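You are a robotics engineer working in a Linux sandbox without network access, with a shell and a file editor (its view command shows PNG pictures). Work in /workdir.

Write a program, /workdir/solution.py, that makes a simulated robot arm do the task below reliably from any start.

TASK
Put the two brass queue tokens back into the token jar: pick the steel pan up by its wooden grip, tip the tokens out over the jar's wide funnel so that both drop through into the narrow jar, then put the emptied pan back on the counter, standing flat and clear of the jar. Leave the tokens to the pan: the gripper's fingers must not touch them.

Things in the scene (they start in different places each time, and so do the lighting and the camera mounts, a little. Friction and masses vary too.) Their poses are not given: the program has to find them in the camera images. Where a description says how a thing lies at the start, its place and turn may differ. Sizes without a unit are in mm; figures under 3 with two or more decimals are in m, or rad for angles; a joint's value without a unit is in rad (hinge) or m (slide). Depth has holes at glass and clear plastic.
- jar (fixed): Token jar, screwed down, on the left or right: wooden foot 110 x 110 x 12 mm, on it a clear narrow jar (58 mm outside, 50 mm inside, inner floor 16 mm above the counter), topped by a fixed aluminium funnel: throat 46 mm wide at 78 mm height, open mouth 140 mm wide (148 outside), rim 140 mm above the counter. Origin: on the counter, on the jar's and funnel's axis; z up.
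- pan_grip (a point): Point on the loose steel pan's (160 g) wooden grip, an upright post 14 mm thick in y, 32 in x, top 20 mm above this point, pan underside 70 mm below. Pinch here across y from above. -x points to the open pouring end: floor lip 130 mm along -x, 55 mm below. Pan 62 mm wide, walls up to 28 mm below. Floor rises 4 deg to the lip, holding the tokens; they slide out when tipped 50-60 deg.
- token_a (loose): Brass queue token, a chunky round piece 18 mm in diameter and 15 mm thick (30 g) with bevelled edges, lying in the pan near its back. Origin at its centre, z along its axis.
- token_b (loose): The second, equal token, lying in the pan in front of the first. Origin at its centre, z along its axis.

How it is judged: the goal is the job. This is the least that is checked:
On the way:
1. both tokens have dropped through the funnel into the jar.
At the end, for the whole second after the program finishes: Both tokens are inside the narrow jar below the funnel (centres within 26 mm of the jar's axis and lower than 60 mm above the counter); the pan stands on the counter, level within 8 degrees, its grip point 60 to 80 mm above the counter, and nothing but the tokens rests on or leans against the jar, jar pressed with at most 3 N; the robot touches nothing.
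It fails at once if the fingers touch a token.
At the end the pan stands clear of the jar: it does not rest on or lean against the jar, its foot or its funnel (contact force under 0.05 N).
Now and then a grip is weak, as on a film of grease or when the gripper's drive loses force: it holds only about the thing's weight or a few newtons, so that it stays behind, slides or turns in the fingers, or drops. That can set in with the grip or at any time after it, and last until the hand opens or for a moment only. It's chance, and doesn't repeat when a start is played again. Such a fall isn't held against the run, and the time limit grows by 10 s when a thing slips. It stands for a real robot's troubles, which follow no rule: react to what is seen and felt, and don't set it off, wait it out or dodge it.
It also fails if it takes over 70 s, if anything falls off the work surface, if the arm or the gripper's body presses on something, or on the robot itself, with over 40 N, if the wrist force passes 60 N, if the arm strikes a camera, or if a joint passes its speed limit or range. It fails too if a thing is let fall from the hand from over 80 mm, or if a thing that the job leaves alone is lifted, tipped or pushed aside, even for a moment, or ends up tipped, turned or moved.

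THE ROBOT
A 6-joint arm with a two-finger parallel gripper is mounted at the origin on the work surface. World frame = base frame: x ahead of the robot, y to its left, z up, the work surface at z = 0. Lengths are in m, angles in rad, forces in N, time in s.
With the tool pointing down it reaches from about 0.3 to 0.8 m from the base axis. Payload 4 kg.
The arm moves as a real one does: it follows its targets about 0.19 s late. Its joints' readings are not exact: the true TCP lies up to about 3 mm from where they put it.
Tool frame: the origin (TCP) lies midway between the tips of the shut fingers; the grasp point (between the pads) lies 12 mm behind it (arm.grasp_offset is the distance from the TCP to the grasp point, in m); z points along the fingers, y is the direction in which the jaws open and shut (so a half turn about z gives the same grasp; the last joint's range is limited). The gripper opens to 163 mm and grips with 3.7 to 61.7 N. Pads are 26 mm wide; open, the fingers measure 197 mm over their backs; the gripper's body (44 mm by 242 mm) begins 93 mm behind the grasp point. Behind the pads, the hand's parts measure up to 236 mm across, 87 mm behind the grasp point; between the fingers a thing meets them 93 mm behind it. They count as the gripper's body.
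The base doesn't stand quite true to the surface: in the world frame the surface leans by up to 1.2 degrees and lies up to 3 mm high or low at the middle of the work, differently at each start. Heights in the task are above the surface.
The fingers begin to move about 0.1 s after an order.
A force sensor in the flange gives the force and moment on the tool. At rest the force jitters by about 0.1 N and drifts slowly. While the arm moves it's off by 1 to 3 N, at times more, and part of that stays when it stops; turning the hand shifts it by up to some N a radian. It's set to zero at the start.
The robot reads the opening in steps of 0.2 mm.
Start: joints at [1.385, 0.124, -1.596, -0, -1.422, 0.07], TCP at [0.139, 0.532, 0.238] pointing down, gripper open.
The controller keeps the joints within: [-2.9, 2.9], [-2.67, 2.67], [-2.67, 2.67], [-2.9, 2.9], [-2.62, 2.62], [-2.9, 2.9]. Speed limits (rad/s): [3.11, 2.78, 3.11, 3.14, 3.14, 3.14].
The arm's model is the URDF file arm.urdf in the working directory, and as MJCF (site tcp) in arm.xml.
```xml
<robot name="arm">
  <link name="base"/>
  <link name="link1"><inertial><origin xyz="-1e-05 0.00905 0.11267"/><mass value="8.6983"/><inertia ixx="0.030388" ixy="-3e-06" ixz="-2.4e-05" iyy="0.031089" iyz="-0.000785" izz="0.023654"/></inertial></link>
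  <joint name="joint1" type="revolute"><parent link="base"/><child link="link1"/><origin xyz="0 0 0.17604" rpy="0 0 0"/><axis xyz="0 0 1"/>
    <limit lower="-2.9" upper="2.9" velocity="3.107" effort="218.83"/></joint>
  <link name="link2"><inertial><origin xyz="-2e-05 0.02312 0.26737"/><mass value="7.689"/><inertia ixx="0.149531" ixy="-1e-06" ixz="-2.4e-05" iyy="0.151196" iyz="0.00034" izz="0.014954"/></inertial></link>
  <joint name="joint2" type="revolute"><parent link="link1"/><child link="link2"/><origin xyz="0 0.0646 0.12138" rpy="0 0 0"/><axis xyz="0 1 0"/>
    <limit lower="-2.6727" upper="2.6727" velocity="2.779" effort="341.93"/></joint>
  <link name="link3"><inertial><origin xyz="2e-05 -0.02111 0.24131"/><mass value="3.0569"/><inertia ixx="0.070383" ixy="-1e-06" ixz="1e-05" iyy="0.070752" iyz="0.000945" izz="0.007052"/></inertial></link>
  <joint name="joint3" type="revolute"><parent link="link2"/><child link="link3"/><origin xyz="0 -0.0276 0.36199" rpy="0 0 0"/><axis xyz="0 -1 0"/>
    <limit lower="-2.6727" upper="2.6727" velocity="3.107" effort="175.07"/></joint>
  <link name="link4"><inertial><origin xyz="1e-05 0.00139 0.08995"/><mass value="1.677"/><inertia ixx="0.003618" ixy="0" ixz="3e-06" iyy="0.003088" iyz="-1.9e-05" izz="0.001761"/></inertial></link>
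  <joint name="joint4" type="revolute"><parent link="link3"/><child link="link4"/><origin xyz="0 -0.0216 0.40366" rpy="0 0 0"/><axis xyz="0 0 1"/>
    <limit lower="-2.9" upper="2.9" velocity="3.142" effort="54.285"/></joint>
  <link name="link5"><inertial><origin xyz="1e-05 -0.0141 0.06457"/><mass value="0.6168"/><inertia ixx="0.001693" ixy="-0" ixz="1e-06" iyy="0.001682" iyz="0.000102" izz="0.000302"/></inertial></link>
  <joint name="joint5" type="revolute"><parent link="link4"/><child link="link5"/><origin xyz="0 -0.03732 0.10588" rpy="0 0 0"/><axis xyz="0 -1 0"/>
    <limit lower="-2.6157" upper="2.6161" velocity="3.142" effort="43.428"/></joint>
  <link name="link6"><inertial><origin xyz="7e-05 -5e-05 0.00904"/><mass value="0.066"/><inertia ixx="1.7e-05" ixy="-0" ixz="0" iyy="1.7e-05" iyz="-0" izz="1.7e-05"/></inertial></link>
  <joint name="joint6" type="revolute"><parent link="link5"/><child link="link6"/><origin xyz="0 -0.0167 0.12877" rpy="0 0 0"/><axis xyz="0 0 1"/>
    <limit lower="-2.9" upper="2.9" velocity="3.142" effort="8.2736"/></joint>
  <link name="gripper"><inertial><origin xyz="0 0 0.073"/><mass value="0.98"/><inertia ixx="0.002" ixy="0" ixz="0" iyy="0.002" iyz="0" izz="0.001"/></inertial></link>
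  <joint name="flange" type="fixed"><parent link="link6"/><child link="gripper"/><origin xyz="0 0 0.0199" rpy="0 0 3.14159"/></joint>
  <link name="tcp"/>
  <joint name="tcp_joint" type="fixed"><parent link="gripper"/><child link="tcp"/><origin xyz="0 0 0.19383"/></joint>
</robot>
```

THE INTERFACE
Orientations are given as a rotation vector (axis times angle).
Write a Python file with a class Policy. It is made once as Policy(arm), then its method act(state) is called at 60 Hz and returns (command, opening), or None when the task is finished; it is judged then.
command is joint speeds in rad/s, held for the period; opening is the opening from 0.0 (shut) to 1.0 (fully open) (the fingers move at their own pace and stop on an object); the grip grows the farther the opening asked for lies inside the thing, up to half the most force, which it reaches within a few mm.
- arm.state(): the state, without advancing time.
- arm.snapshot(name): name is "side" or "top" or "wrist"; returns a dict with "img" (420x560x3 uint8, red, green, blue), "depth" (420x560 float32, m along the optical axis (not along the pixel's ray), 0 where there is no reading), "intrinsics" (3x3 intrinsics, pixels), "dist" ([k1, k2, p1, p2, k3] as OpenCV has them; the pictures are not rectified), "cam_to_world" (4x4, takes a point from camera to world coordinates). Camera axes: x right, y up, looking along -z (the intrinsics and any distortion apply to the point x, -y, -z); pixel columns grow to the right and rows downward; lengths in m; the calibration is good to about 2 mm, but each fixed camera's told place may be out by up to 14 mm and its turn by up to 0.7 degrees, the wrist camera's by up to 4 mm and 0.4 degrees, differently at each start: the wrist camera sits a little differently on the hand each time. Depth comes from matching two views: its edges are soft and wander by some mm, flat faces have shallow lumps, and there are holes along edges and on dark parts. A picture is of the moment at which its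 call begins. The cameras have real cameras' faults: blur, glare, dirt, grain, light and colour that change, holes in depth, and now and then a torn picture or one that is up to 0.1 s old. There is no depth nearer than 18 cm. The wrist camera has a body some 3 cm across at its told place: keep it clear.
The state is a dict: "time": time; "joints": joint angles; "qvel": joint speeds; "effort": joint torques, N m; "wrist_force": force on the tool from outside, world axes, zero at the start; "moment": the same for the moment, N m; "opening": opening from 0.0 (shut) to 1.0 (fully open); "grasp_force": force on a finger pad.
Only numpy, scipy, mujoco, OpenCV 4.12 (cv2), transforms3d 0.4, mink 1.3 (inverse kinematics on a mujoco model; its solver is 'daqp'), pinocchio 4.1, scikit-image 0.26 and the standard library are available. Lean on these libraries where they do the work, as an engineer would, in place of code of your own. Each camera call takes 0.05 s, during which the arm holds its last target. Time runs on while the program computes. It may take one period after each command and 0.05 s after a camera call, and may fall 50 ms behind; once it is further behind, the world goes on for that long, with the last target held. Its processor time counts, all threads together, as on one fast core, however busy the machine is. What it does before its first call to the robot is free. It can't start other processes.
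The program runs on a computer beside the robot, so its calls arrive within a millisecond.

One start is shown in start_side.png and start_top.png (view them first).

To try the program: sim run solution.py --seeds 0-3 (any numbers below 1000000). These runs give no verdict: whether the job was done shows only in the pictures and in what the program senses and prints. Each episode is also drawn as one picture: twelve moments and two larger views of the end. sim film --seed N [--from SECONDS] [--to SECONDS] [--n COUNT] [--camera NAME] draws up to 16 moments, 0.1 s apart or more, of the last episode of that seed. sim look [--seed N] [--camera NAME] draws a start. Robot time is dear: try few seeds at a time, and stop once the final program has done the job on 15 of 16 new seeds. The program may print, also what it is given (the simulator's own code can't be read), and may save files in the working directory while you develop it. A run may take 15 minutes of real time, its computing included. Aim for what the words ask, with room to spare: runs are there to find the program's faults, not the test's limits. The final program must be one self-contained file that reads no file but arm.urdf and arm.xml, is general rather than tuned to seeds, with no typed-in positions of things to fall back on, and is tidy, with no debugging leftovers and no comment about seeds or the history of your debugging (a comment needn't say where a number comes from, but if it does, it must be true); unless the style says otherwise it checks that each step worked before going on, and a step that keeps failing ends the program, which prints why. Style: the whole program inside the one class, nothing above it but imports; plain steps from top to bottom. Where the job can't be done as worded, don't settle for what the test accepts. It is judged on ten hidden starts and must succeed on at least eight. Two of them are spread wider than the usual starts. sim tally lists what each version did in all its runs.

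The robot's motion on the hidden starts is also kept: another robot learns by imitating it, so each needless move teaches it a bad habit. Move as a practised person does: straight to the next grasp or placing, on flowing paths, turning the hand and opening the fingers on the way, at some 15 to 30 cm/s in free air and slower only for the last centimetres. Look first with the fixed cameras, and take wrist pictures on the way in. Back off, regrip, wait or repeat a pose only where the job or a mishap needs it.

View /workdir/start_side.png

View /workdir/start_top.png

```bash
cd /workdir; ls -la; cat arm.xml; sim --help; nproc; python -V
```

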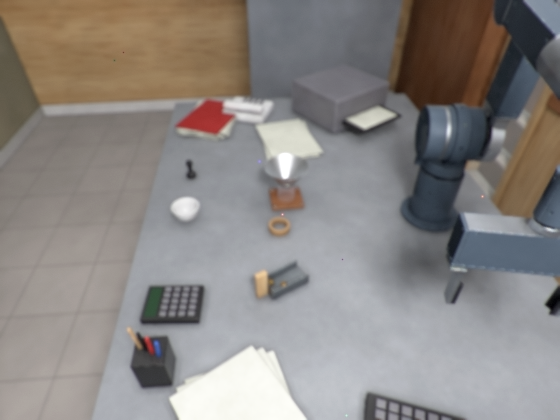

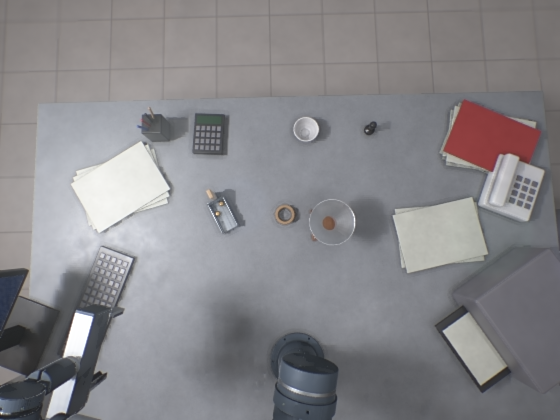

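```text
total 480
drwxr-xr-x  3 agent agent   4096 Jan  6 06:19 .
drwxr-xr-x 23 root  root    4096 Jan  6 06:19 ..
-rw-r--r--  1 agent agent   3061 Jan  1  1970 arm.urdf
-rw-r--r--  1 agent agent   2092 Jan  1  1970 arm.xml
drwxr-xr-x  2 agent agent   4096 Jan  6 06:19 pics
-rw-r--r--  1 agent agent 246735 Jan  1  1970 start_side.png
-rw-r--r--  1 agent agent 219378 Jan  1  1970 start_top.png
<mujoco model="arm">
  <compiler angle="radian" eulerseq="XYZ"/>
  <worldbody>
    <body name="link1" pos="0 0 0.17604" euler="0 0 0">
      <joint name="joint1" axis="0 0 1" range="-2.9 2.9" armature="6.97"/>
      <inertial pos="-1e-05 0.00905 0.11267" mass="8.6983" fullinertia="0.030388 0.031089 0.023654 -3e-06 -2.4e-05 -0.000785"/>
      <body name="link2" pos="0 0.0646 0.12138" euler="0 0 0">
        <joint name="joint2" axis="0 1 0" range="-2.6727 2.6727" armature="19"/>
        <inertial pos="-2e-05 0.02312 0.26737" mass="7.689" fullinertia="0.149531 0.151196 0.014954 -1e-06 -2.4e-05 0.00034"/>
        <body name="link3" pos="0 -0.0276 0.36199" euler="0 0 0">
          <joint name="joint3" axis="0 -1 0" range="-2.6727 2.6727" armature="6.48"/>
          <inertial pos="2e-05 -0.02111 0.24131" mass="3.0569" fullinertia="0.070383 0.070752 0.007052 -1e-06 1e-05 0.000945"/>
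          <body name="link4" pos="0 -0.0216 0.40366" euler="0 0 0">
            <joint name="joint4" axis="0 0 1" range="-2.9 2.9" armature="0.36"/>
            <inertial pos="1e-05 0.00139 0.08995" mass="1.677" fullinertia="0.003618 0.003088 0.001761 0 3e-06 -1.9e-05"/>
            <body name="link5" pos="0 -0.03732 0.10588" euler="0 0 0">
              <joint name="joint5" axis="0 -1 0" range="-2.6157 2.6161" armature="0.337"/>
              <inertial pos="1e-05 -0.0141 0.06457" mass="0.6168" fullinertia="0.001693 0.001682 0.000302 -0 1e-06 0.000102"/>
              <body name="link6" pos="0 -0.0167 0.12877" euler="0 0 0">
                <joint name="joint6" axis="0 0 1" range="-2.9 2.9" armature="0.021"/>
                <inertial pos="7e-05 -5e-05 0.00904" mass="0.066" fullinertia="1.7e-05 1.7e-05 1.7e-05 -0 0 -0"/>
                <body name="gripper" pos="0 0 0.0199" euler="0 0 3.14159">
                  <inertial pos="0 0 0.073" mass="0.98" diaginertia="0.002 0.002 0.001"/>
                  <site name="tcp" pos="0 0 0.19383"/>
                </body>
              </body>
            </body>
          </body>
        </body>
      </body>
    </body>
  </worldbody>
</mujoco>usage: sim [-h] {run,look,film,tally} ...

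positional arguments:
  {run,look,film,tally}

options:
  -h, --help            show this help message and exit
4
Python 3.13.15
```

```bash
cd /workdir; for c in run look film tally; do sim $c --help; done; for s in 1 2 3 4 5 6; do sim look --seed $s --camera top; done; ls pics
```

```text
usage: sim run [-h] [--seeds SEEDS] [--film] program

positional arguments:
  program

options:
  -h, --help     show this help message and exit
  --seeds SEEDS
  --film
usage: sim look [-h] [--seed SEED] [--camera CAMERA]

options:
  -h, --help       show this help message and exit
  --seed SEED
  --camera CAMERA
usage: sim film [-h] [--seed SEED] [--from START] [--to STOP] [--n N]
                [--camera CAMERA]

options:
  -h, --help       show this help message and exit
  --seed SEED
  --from START
  --to STOP
  --n N
  --camera CAMERA
usage: sim tally [-h] [program]

positional arguments:
  program

options:
  -h, --help  show this help message and exit
picture: /workdir/pics/look_1.png
picture: /workdir/pics/look_2.png
picture: /workdir/pics/look_3.png
picture: /workdir/pics/look_4.png
picture: /workdir/pics/look_5.png
picture: /workdir/pics/look_6.png
look_1.png
look_2.png
look_3.png
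look_4.png
look_5.png
look_6.png
```

```bash
cd /workdir; python -c "
import cv2,numpy as np
ims=[cv2.imread(f'pics/look_{i}.png') for i in range(1,7)]
print(ims[0].shape)
cv2.imwrite('m.png',np.vstack([np.hstack(ims[:3]),np.hstack(ims[3:])]))"
```

View /workdir/m.png

```text
(420, 560, 3)
```

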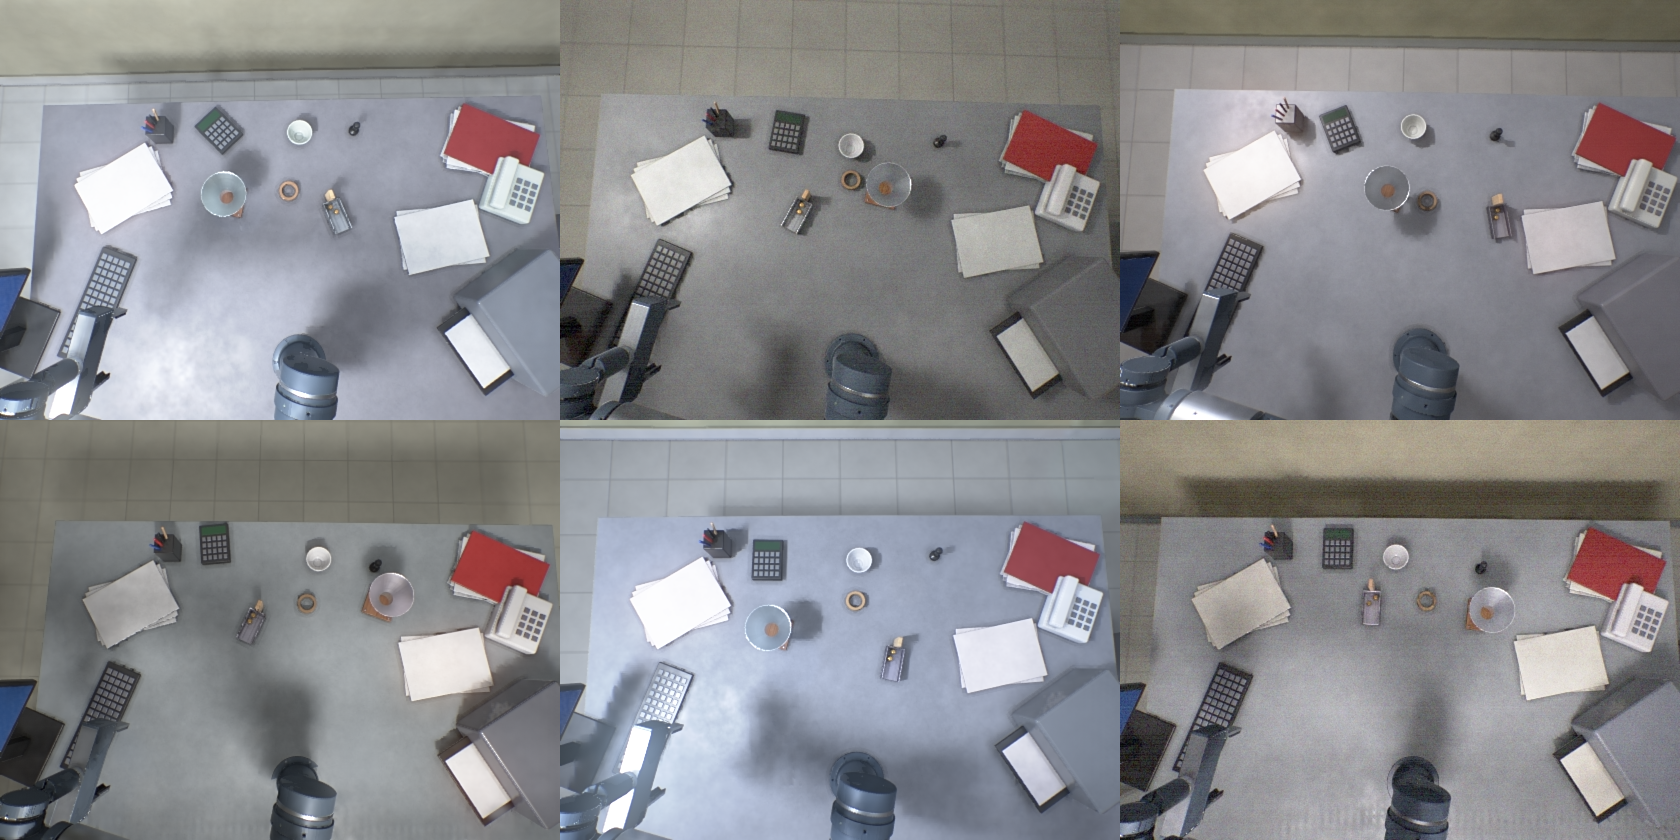

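```bash
cd /workdir; mkdir -p data; cat > cap.py <<'E'
import numpy as np, pickle, time, glob
class Policy:
    def __init__(s, arm):
        s.arm=arm
        n=len(glob.glob('data/s*.pkl'))
        d={k:[arm.snapshot(k) for _ in range(2)] for k in ('top','side','wrist')}
        d['state']=arm.state()
        print(d['state'], arm.grasp_offset, [a for a in dir(arm) if a[0]!='_'])
        pickle.dump(d,open(f'data/s{n}.pkl','wb'))
    def act(s,st): return None
E
sim run cap.py --seeds 0-7 | cut -c1-900; ls data
python -c "
import pickle,numpy as np
np.set_printoptions(precision=4,suppress=True)
d=pickle.load(open('data/s0.pkl','rb'))
for k in ('top','side','wrist'):
    s=d[k][0]; print(k,s.keys(),s['intrinsics'],s['dist'],s['cam_to_world'],sep='\n')
"
```

```text
seed 0: ran (1.6 s)
  peaks (forces smoothed over 0.04 s; joint_speed as a share of its limit): {'wrist_N': 0.04, 'joint_speed': 0.0}
  printed:
    {'time': 0.3, 'joints': array([ 1.38530136e+00,  1.24347598e-01, -1.59594093e+00,  5.84867504e-05,
           -1.42180770e+00,  7.02951449e-02]), 'qvel': array([-0.00086639,  0.00184293,  0.00150689, -0.00341052, -0.00160942,
            0.00192166]), 'effort': array([ 1.96587485e-03, -4.04415104e+01,  3.02611766e+01, -8.66151873e-01,
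           -3.13681451e-02,  3.96401248e-03]), 'wrist_force': array([-0.1905982 , -0.09967962, -0.08037198]), 'moment': array([0.00728009, 0.0004962 , 0.0013304 ]), 'grasp_force': 0.0, 'opening': 0.9998530492285085} 0.0115 ['Unreachable', 'grasp_offset', 'snapshot', 'state']
seed 1: ran (1.6 s)
  peaks (forces smoothed over 0.04 s; joint_speed as a share of its limit): {'wrist_N': 0.02, 'joint_speed': 0.0}
  printed:
    {'time': 0.3, 'joints': array([ 1.38530069e+00,  1.24312672e-01, -1.59600720e+00,  4.52187566e-05,
           -1.42181971e+00,  7.02986912e-02]), 'qvel': array([ 0.00172651, -0.00049795, -0.00122861,  0.00054335, -0.00021873,
           -0.00028536]), 'effort': array([-5.00416974e-01, -2.85884203e+01,  3.06002935e+01, -8.75280365e-01,
           -9.28027951e-03,  2.35720362e-02]), 'wrist_force': array([-0.18434357, -0.15603016,  0.00725098]), 'moment': array([ 0.00405139, -0.0006301 ,  0.00091759]), 'grasp_force': 0.0, 'opening': 0.9998530492285085} 0.0115 ['Unreachable', 'grasp_offset', 'snapshot', 'state']
seed 2: ran (1.6 s)
  peaks (forces smoothed over 0.04 s; joint_speed as a share of its limit): {'wrist_N': 0.02, 'joint_speed': 0.0}
  printed:
    {'time': 0.3, 'joints': array([ 1.38528361e+00,  1.24345563e-01, -1.59703731e+00,  5.40539850e-05,
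           -1.42180099e+00,  7.02789486e-02]), 'qvel': array([ 6.28683708e-05, -4.31954083e-04,  3.82684681e-04, -1.32323660e-04,
            8.69000276e-04,  3.03817138e-04]), 'effort': array([ 1.24686346e-01, -2.92635771e+01,  2.33977843e+01, -8.30990819e-01,
           -4.54738995e-02, -5.08643661e-03]), 'wrist_force': array([ 0.11665482, -0.16301554,  0.05880286]), 'moment': array([0.00108429, 0.01136965, 0.00083692]), 'grasp_force': 0.0, 'opening': 0.9998530492285085} 0.0115 ['Unreachable', 'grasp_offset', 'snapshot', 'state']
seed 3: ran (1.6 s)
  peaks (forces smoothed over 0.04 s; joint_speed as a share of its limit): {'wrist_N': 0.04, 'joint_speed': 0.0}
  printed:
    {'time': 0.3, 'joints': array([ 1.38528454e+00,  1.24363682e-01, -1.59706048e+00,  4.48574337e-05,
           -1.42179548e+00,  7.02941069e-02]), 'qvel': array([ 0.00218035,  0.00429339,  0.00082488,  0.000964  , -0.00234438,
           -0.00163759]), 'effort': array([  0.55673103, -29.1132961 ,  23.42452191,  -0.79475971,
            -0.03943587,  -0.05561637]), 'wrist_force': array([-0.02657064,  0.05633857, -0.08542391]), 'moment': array([0.00495823, 0.00637047, 0.00752839]), 'grasp_force': 0.0, 'opening': 0.9998530492285085} 0.0115 ['Unreachable', 'grasp_offset', 'snapshot', 'state']
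seed 4: ran (1.65 s, 0.05 s of it while the program computed)
  peaks (forces smoothed over 0.04 s; joint_speed as a share of its limit): {'wrist_N': 0.02, 'joint_speed': 0.0}
  printed:
    {'time': 0.3, 'joints': array([ 1.38528479e+00,  1.24343942e-01, -1.59601169e+00,  4.81761902e-05,
           -1.42180761e+00,  7.02937669e-02]), 'qvel': array([ 0.00217861, -0.00184267,  0.00056313,  0.00281604, -0.00013329,
            0.00056054]), 'effort': array([-3.59868743e-01, -2.85692437e+01,  3.06365729e+01, -8.57593838e-01,
            7.41004194e-04, -1.57141961e-02]), 'wrist_force': array([ 0.16183076, -0.26327274,  0.02245452]), 'moment': array([ 0.00358597, -0.00670419,  0.00629224]), 'grasp_force': 0.0, 'opening': 0.9998530492285085} 0.0115 ['Unreachable', 'grasp_offset', 'snapshot', 'state']
seed 5: ran (1.6 s)
  peaks (forces smoothed over 0.04 s; joint_speed as a share of its limit): {'wrist_N': 0.02, 'joint_speed': 0.0}
  printed:
    {'time': 0.3, 'joints': array([ 1.38529557e+00,  1.24334166e-01, -1.59703874e+00,  2.66142697e-05,
           -1.42180340e+00,  7.03174673e-02]), 'qvel': array([-0.000505  ,  0.0005513 ,  0.00065857,  0.00031941, -0.00062413,
            0.001763  ]), 'effort': array([ 1.42614889e-02, -2.93499764e+01,  2.34148299e+01, -8.01623096e-01,
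           -4.77346483e-02, -1.34552017e-02]), 'wrist_force': array([ 0.09789258, -0.02461574, -0.02022579]), 'moment': array([ 0.00212612, -0.00239071, -0.00361131]), 'grasp_force': 0.0, 'opening': 0.9998530492285085} 0.0115 ['Unreachable', 'grasp_offset', 'snapshot', 'state']
seed 6: ran (1.6 s)
  peaks (forces smoothed over 0.04 s; joint_speed as a share of its limit): {'wrist_N': 0.03, 'joint_speed': 0.0}
  printed:
    {'time': 0.3, 'joints': array([ 1.38531588e+00,  1.24344193e-01, -1.59704272e+00,  3.71581444e-05,
           -1.42180520e+00,  7.02910050e-02]), 'qvel': array([-0.00325629,  0.00315221,  0.0009821 , -0.00076066, -0.00230965,
            0.00026106]), 'effort': array([-4.15848662e-01, -2.88072325e+01,  2.34974758e+01, -8.80636655e-01,
           -1.74570271e-02,  1.54033636e-02]), 'wrist_force': array([-0.3330559 , -0.47291001, -0.04371672]), 'moment': array([ 0.00290995, -0.00353625, -0.0020557 ]), 'grasp_force': 0.0, 'opening': 0.9998530492285085} 0.0115 ['Unreachable', 'grasp_offset', 'snapshot', 'state']
seed 7: ran (1.6 s)
  peaks (forces smoothed over 0.04 s; joint_speed as a share of its limit): {'wrist_N': 0.03, 'joint_speed': 0.0}
  printed:
    {'time': 0.3, 'joints': array([ 1.38530743e+00,  1.24351418e-01, -1.59705505e+00,  5.29108595e-05,
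           -1.42179028e+00,  7.02930094e-02]), 'qvel': array([ 0.00175557,  0.00024537,  0.00032851, -0.00200343, -0.00080745,
            0.00169795]), 'effort': array([ 2.69746802e-01, -2.94502532e+01,  2.33793957e+01, -8.25146003e-01,
           -4.76037691e-02,  1.21496875e-03]), 'wrist_force': array([-0.09231369, -0.17425781,  0.05499678]), 'moment': array([-0.00487237,  0.01004667, -0.00419539]), 'grasp_force': 0.0, 'opening': 0.9998530492285085} 0.0115 ['Unreachable', 'grasp_offset', 'snapshot', 'state']
8 run
s0.pkl
s1.pkl
top
dict_keys(['img', 'depth', 'intrinsics', 'dist', 'cam_to_world'])
[[342.8338   0.     279.4825]
 [  0.     342.3788 208.345 ]
 [  0.       0.       1.    ]]
[-0.0513  0.063  -0.0003  0.0013 -0.0217]
[[-0.013   0.9939 -0.1095  0.4031]
 [-0.9999 -0.014  -0.0082  0.0394]
 [-0.0097  0.1093  0.994   1.2102]
 [ 0.      0.      0.      1.    ]]
side
dict_keys(['img', 'depth', 'intrinsics', 'dist', 'cam_to_world'])
[[379.8462   0.     276.07  ]
 [  0.     379.3737 211.2325]
 [  0.       0.       1.    ]]
[-0.0552  0.0623 -0.0002  0.0015 -0.0211]
[[-0.9989 -0.0114  0.0463  0.5767]
 [ 0.0418 -0.6763  0.7355  0.8914]
 [ 0.0229  0.7366  0.676   0.8366]
 [ 0.      0.      0.      1.    ]]
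wrist
dict_keys(['img', 'depth', 'intrinsics', 'dist', 'cam_to_world'])
[[370.0667   0.     279.15  ]
 [  0.     370.0667 204.1333]
 [  0.       0.       1.    ]]
[0.0232 0.     0.     0.     0.    ]
[[ 0.9675  0.2441  0.0664  0.1831]
 [-0.253   0.9341  0.2519  0.5992]
 [-0.0005 -0.2605  0.9655  0.4125]
 [ 0.      0.      0.      1.    ]]
```

```bash
cd /workdir; rm data/*; sed -i "s/n=len(glob.*/import uuid; n=uuid.uuid4().hex[:5]/; s/print(d.*/print(n)/" cap.py; sim run cap.py --seeds 0-11 | grep -v -e peaks -e printed | paste - - > map.txt; cat map.txt; awk '{gsub(":","",$2); print "mv data/s"$NF".pkl data/seed"$2".pkl"}' map.txt | sh; ls data
cat > viz.py <<'E'
import pickle,numpy as np,cv2
def cloud(s):
    v,u=np.mgrid[:420,:560]
    n=cv2.undistortPoints(np.stack([u,v],-1).reshape(-1,1,2).astype(np.float32),s['intrinsics'],np.array(s['dist'])).reshape(420,560,2)
    d=s['depth']; T=s['cam_to_world']
    P=np.stack([n[...,0]*d,-n[...,1]*d,-d],-1)@T[:3,:3].T+T[:3,3]
    P[d<=0]=np.nan
    return P
def hm(P,lo=-.02,hi=.16):
    z=P[...,2]; im=cv2.applyColorMap((np.clip((np.nan_to_num(z)-lo)/(hi-lo),0,1)*255).astype(np.uint8),cv2.COLORMAP_TURBO); im[np.isnan(z)]=0; return im
if __name__=='__main__':
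    rows=[]
    for i in (0,2,4,6):
        d=pickle.load(open(f'data/seed{i}.pkl','rb'))
        r=[]
        for k,sl in (('top',np.s_[110:270,170:430]),('side',np.s_[130:330,170:380])):
            s=d[k][0]
            for im in (s['img'][...,::-1],hm(cloud(s))):
                c=im[sl]; r.append(cv2.resize(c,(int(c.shape[1]*360/c.shape[0]),360),interpolation=cv2.INTER_NEAREST))
        rows.append(np.hstack(r))
    cv2.imwrite('m.png',np.vstack(rows))
E
python viz.py
```

View /workdir/m.png

```text
seed 0: ran (1.6 s)	    dc215
seed 1: ran (1.6 s)	    e4bb9
seed 2: ran (1.6 s)	    2acba
seed 3: ran (1.6 s)	    e9be0
seed 4: ran (1.6 s)	    84d7d
seed 5: ran (1.6 s)	    3eb29
seed 6: ran (1.6 s)	    7faf0
seed 7: ran (1.6 s)	    2d728
seed 8: ran (1.6 s)	    085ca
seed 9: ran (1.6 s)	    c9ef4
seed 10: ran (1.6 s)	    4d37a
seed 11: ran (1.6 s)	    f2e28
12 run	
seed0.pkl
seed1.pkl
seed10.pkl
seed11.pkl
seed2.pkl
seed3.pkl
seed4.pkl
seed5.pkl
seed6.pkl
seed7.pkl
seed8.pkl
seed9.pkl
mv: cannot stat 'data/srun.pkl': No such file or directory
```

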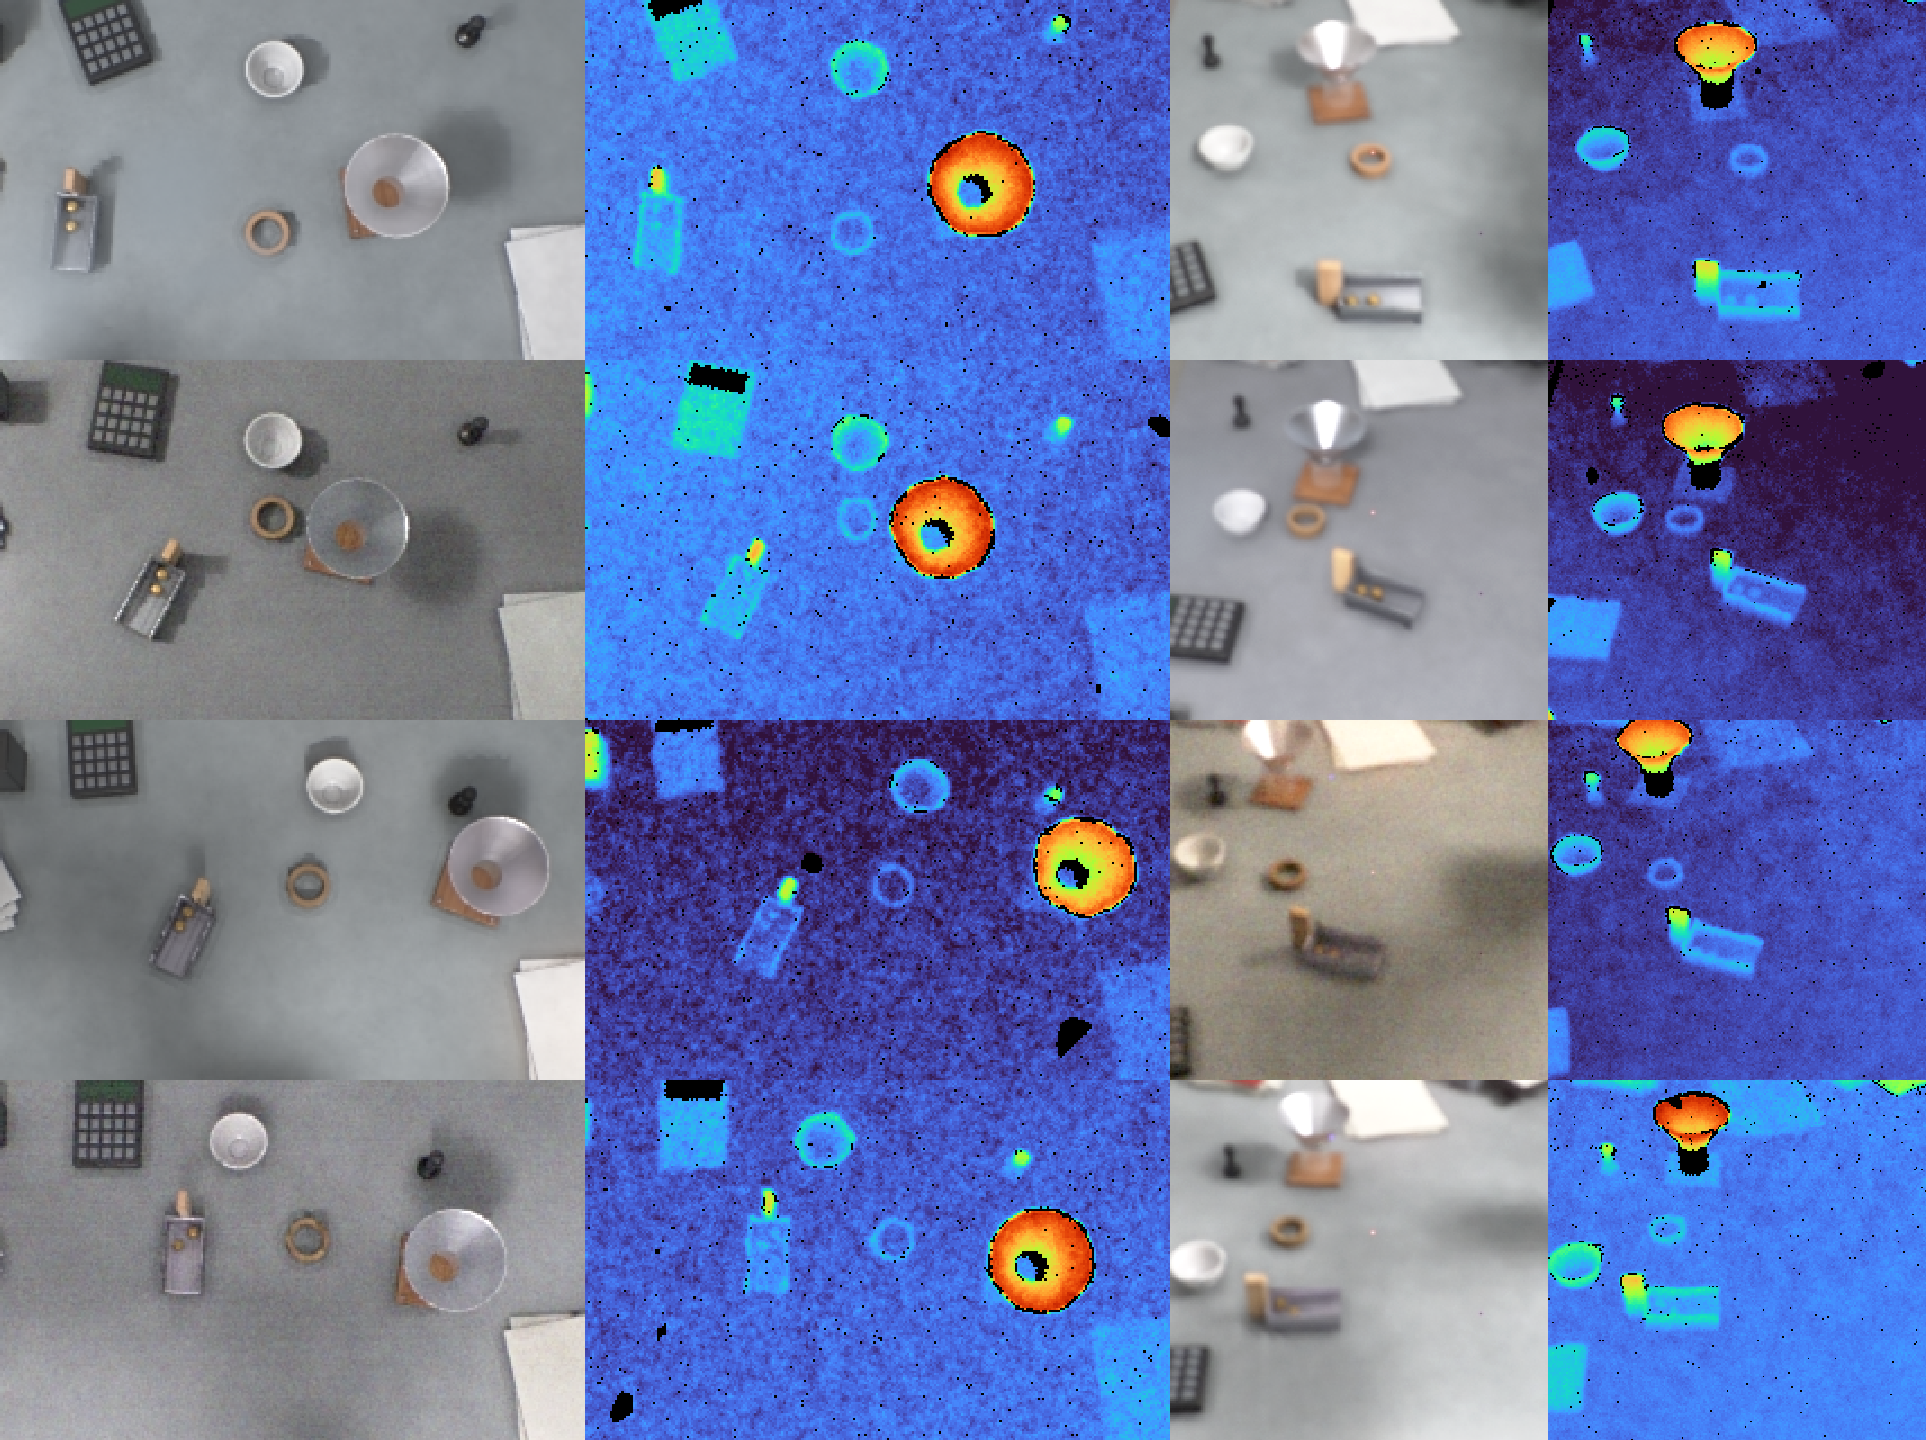

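```bash
cd /workdir; cat > coarse.py <<'E'
import pickle,numpy as np,cv2,mujoco,time
from viz import *
np.set_printoptions(precision=4,suppress=True)
m=mujoco.MjModel.from_xml_path('arm.xml');D=mujoco.MjData(m)
C=.004;X0,Y0,NX,NY=.2,-.56,165,280
def plane(P):
    p=P[(P[:,0]>.2)&(P[:,0]<.75)&(abs(P[:,1])<.45)&(abs(P[:,2])<.06)][::5]
    A=np.c_[p[:,:2],np.ones(len(p))];c=np.array([0,0,np.median(p[:,2])])
    for t in (.02,.01,.006,.005):
        k=abs(A@c-p[:,2])<t;c=np.linalg.lstsq(A[k],p[k,2],rcond=None)[0]
    return c
def hmap(s):
    P=cloud(s).reshape(-1,3);P=P[np.isfinite(P[:,0])];c=plane(P)
    h=P[:,2]-P[:,:2]@c[:2]-c[2]
    i=np.rint((P[:,:2]-[X0,Y0])/C).astype(int);k=(i>=0).all(1)&(i<[NX,NY]).all(1)&(h<.2)
    H=np.full((NX,NY),-1,np.float32);np.maximum.at(H,(i[k,0],i[k,1]),h[k].astype(np.float32))
    return H,c
g=np.arange(-40,41)*C;GX,GY=np.meshgrid(g,g,indexing='ij')
def pan_t(yaw):
    x=GX*np.cos(yaw)+GY*np.sin(yaw);y=abs(-GX*np.sin(yaw)+GY*np.cos(yaw))
    h=np.zeros_like(x);b=(x>-.13)&(x<-.016)&(y<.033);h[b]=.015;h[b&((y>.026)|(x>-.023))]=.033
    h[(abs(x)<.016)&(y<.008)]=.082
    return h.astype(np.float32),((x>-.146)&(x<.034)&(y<.049)).astype(np.float32)
def jar_t():
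    r=np.hypot(GX,GY);h=np.where(r<.074,np.minimum(.078+(r-.023)*62/47,.14),0)
    return h.astype(np.float32),((r>.028)&(r<.068)|(r>.082)&(r<.095)).astype(np.float32)
def match(H,t,w):
    H=np.pad(H,40,constant_values=-1);V=(H>-.5).astype(np.float32);H=H*V
    cc=lambda a,b:cv2.matchTemplate(a,b,cv2.TM_CCORR)
    s=(2*cc(H,t*w)-cc(V,t*t*w)-.5*0*cc(H*H,w))
    e=cc(H*H,w)
    sc=2*cc(H,t*w)/(e+cc(V,t*t*w)*.7+.3*(t*t*w).sum())
    i=np.unravel_index(sc.argmax(),sc.shape);return sc[i],X0+i[0]*C,Y0+i[1]*C
for sd in range(12):
    d=pickle.load(open(f'data/seed{sd}.pkl','rb'))
    D.qpos[:]=d['state']['joints'];mujoco.mj_forward(m,D);T=np.eye(4);T[:3,:3]=D.site_xmat[0].reshape(3,3);T[:3,3]=D.site_xpos[0]
    if sd<2: print(T,np.linalg.inv(T)@d['wrist'][0]['cam_to_world'],sep='\n')
    for k in ('top','side'):
        t0=time.process_time();H,c=hmap(d[k][0])
        r=sorted([match(H,*pan_t(y))+(np.degrees(y),) for y in np.radians(np.arange(-180,180,10))])
        print(sd,k,c,np.array(match(H,*jar_t())),np.array(r[-1]),round(max(a[0] for a in r if np.hypot(a[1]-r[-1][1],a[2]-r[-1][2])>.04),2),round(time.process_time()-t0,2))
E
python coarse.py; sim look --seed 0 --camera wrist
```

View /workdir/pics/look_0.png

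```text
[[ 0.253   0.9675 -0.0001  0.1391]
 [ 0.9675 -0.253  -0.0005  0.5321]
 [-0.0005 -0.     -1.      0.2382]
 [ 0.      0.      0.      1.    ]]
[[ 0.      0.9656  0.26    0.0761]
 [ 1.     -0.0002  0.0005  0.0256]
 [ 0.0005  0.26   -0.9656 -0.1743]
 [ 0.      0.      0.      1.    ]]
0 top [-0.0044  0.0131  0.0068] [ 0.9923  0.572  -0.164 ] [  0.7925   0.596    0.308  -10.    ] 0.67 0.36
0 side [-0.0099  0.0162 -0.0008] [ 0.8406  0.564  -0.168 ] [0.727 0.584 0.316 0.   ] 0.67 0.32
[[ 0.253   0.9675 -0.0001  0.1391]
 [ 0.9675 -0.253  -0.0005  0.532 ]
 [-0.0005 -0.     -1.      0.2382]
 [ 0.      0.      0.      1.    ]]
[[ 0.0001  0.9656  0.26    0.0761]
 [ 1.     -0.0002  0.0005  0.0256]
 [ 0.0005  0.26   -0.9656 -0.1743]
 [ 0.      0.      0.      1.    ]]
1 top [-0.0206  0.0077  0.0001] [0.9898 0.56   0.256 ] [ 0.8198  0.564  -0.104  20.    ] 0.65 0.31
1 side [-0.0228 -0.0038  0.0078] [0.9027 0.572  0.22  ] [ 0.7536  0.564  -0.124  20.    ] 0.67 0.31
2 top [0.0077 0.0158 0.0016] [ 0.988  0.608 -0.108] [  0.8424   0.58     0.168  -30.    ] 0.69 0.31
2 side [ 0.0129  0.0194 -0.0222] [ 0.8384  0.612  -0.108 ] [  0.7523   0.584    0.172  -30.    ] 0.66 0.3
3 top [ 0.0166 -0.0029 -0.0035] [0.9943 0.564  0.112 ] [ 0.8233  0.544  -0.264  10.    ] 0.66 0.31
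3 side [ 0.0228 -0.0061 -0.005 ] [0.8764 0.564  0.12  ] [ 0.7116  0.544  -0.248  20.    ] 0.67 0.31
4 top [-0.0148 -0.0031 -0.0018] [ 0.9599  0.632  -0.296 ] [  0.8     0.608   0.14  -30.   ] 0.71 0.31
4 side [-0.0185  0.0021  0.003 ] [ 0.8162  0.644  -0.3   ] [  0.8143   0.612    0.144  -20.    ] 0.7 0.31
5 top [-0.0021  0.0171 -0.0066] [0.9934 0.516  0.28  ] [  0.8423   0.464   -0.148  -10.    ] 0.69 0.31
5 side [ 0.0028  0.0242 -0.0058] [0.9215 0.512  0.276 ] [  0.7425   0.468   -0.14   -10.    ] 0.7 0.31
6 top [-0.013  -0.0059  0.0086] [ 0.9889  0.588  -0.252 ] [  0.7968   0.68     0.144  -10.    ] 0.68 0.32
6 side [-0.0057  0.0025  0.011 ] [ 0.8092  0.584  -0.236 ] [0.7322 0.684  0.164  0.    ] 0.68 0.31
7 top [ 0.0169  0.0154 -0.0085] [0.9809 0.652  0.156 ] [  0.8316   0.452   -0.236  -40.    ] 0.74 0.3
7 side [ 0.0092  0.0169 -0.003 ] [0.896 0.66  0.156] [  0.7034   0.464   -0.228  -40.    ] 0.67 0.31
8 top [-0.0069 -0.0021  0.0104] [ 0.9922  0.5    -0.12  ] [ 0.8188  0.528   0.312  30.    ] 0.73 0.31
8 side [-0.0106 -0.0072  0.0099] [ 0.8267  0.492  -0.128 ] [ 0.7723  0.516   0.308  40.    ] 0.68 0.31
9 top [-0.0121 -0.0086  0.0052] [0.9914 0.52   0.304 ] [ 0.8245  0.568  -0.128  30.    ] 0.67 0.31
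9 side [-0.0198  0.0024 -0.0118] [0.9152 0.508  0.296 ] [ 0.7831  0.556  -0.124  30.    ] 0.69 0.31
10 top [-0.0173  0.0162  0.0067] [ 0.9883  0.536  -0.204 ] [  0.8286   0.524    0.084  -40.    ] 0.67 0.31
10 side [-0.0183  0.0158  0.0052] [ 0.8014  0.536  -0.196 ] [  0.7483   0.528    0.104  -30.    ] 0.68 0.32
11 top [ 0.0007 -0.0084 -0.0011] [ 0.996  0.432 -0.08 ] [  0.8574   0.484    0.12   -30.    ] 0.71 0.32
11 side [ 0.0072 -0.0041 -0.0002] [ 0.8573  0.464  -0.092 ] [  0.736   0.512   0.12  -30.   ] 0.66 0.32
picture: /workdir/pics/look_7.png
```

```text
The path /workdir/pics/look_0.png does not exist. Please provide a valid path.
```

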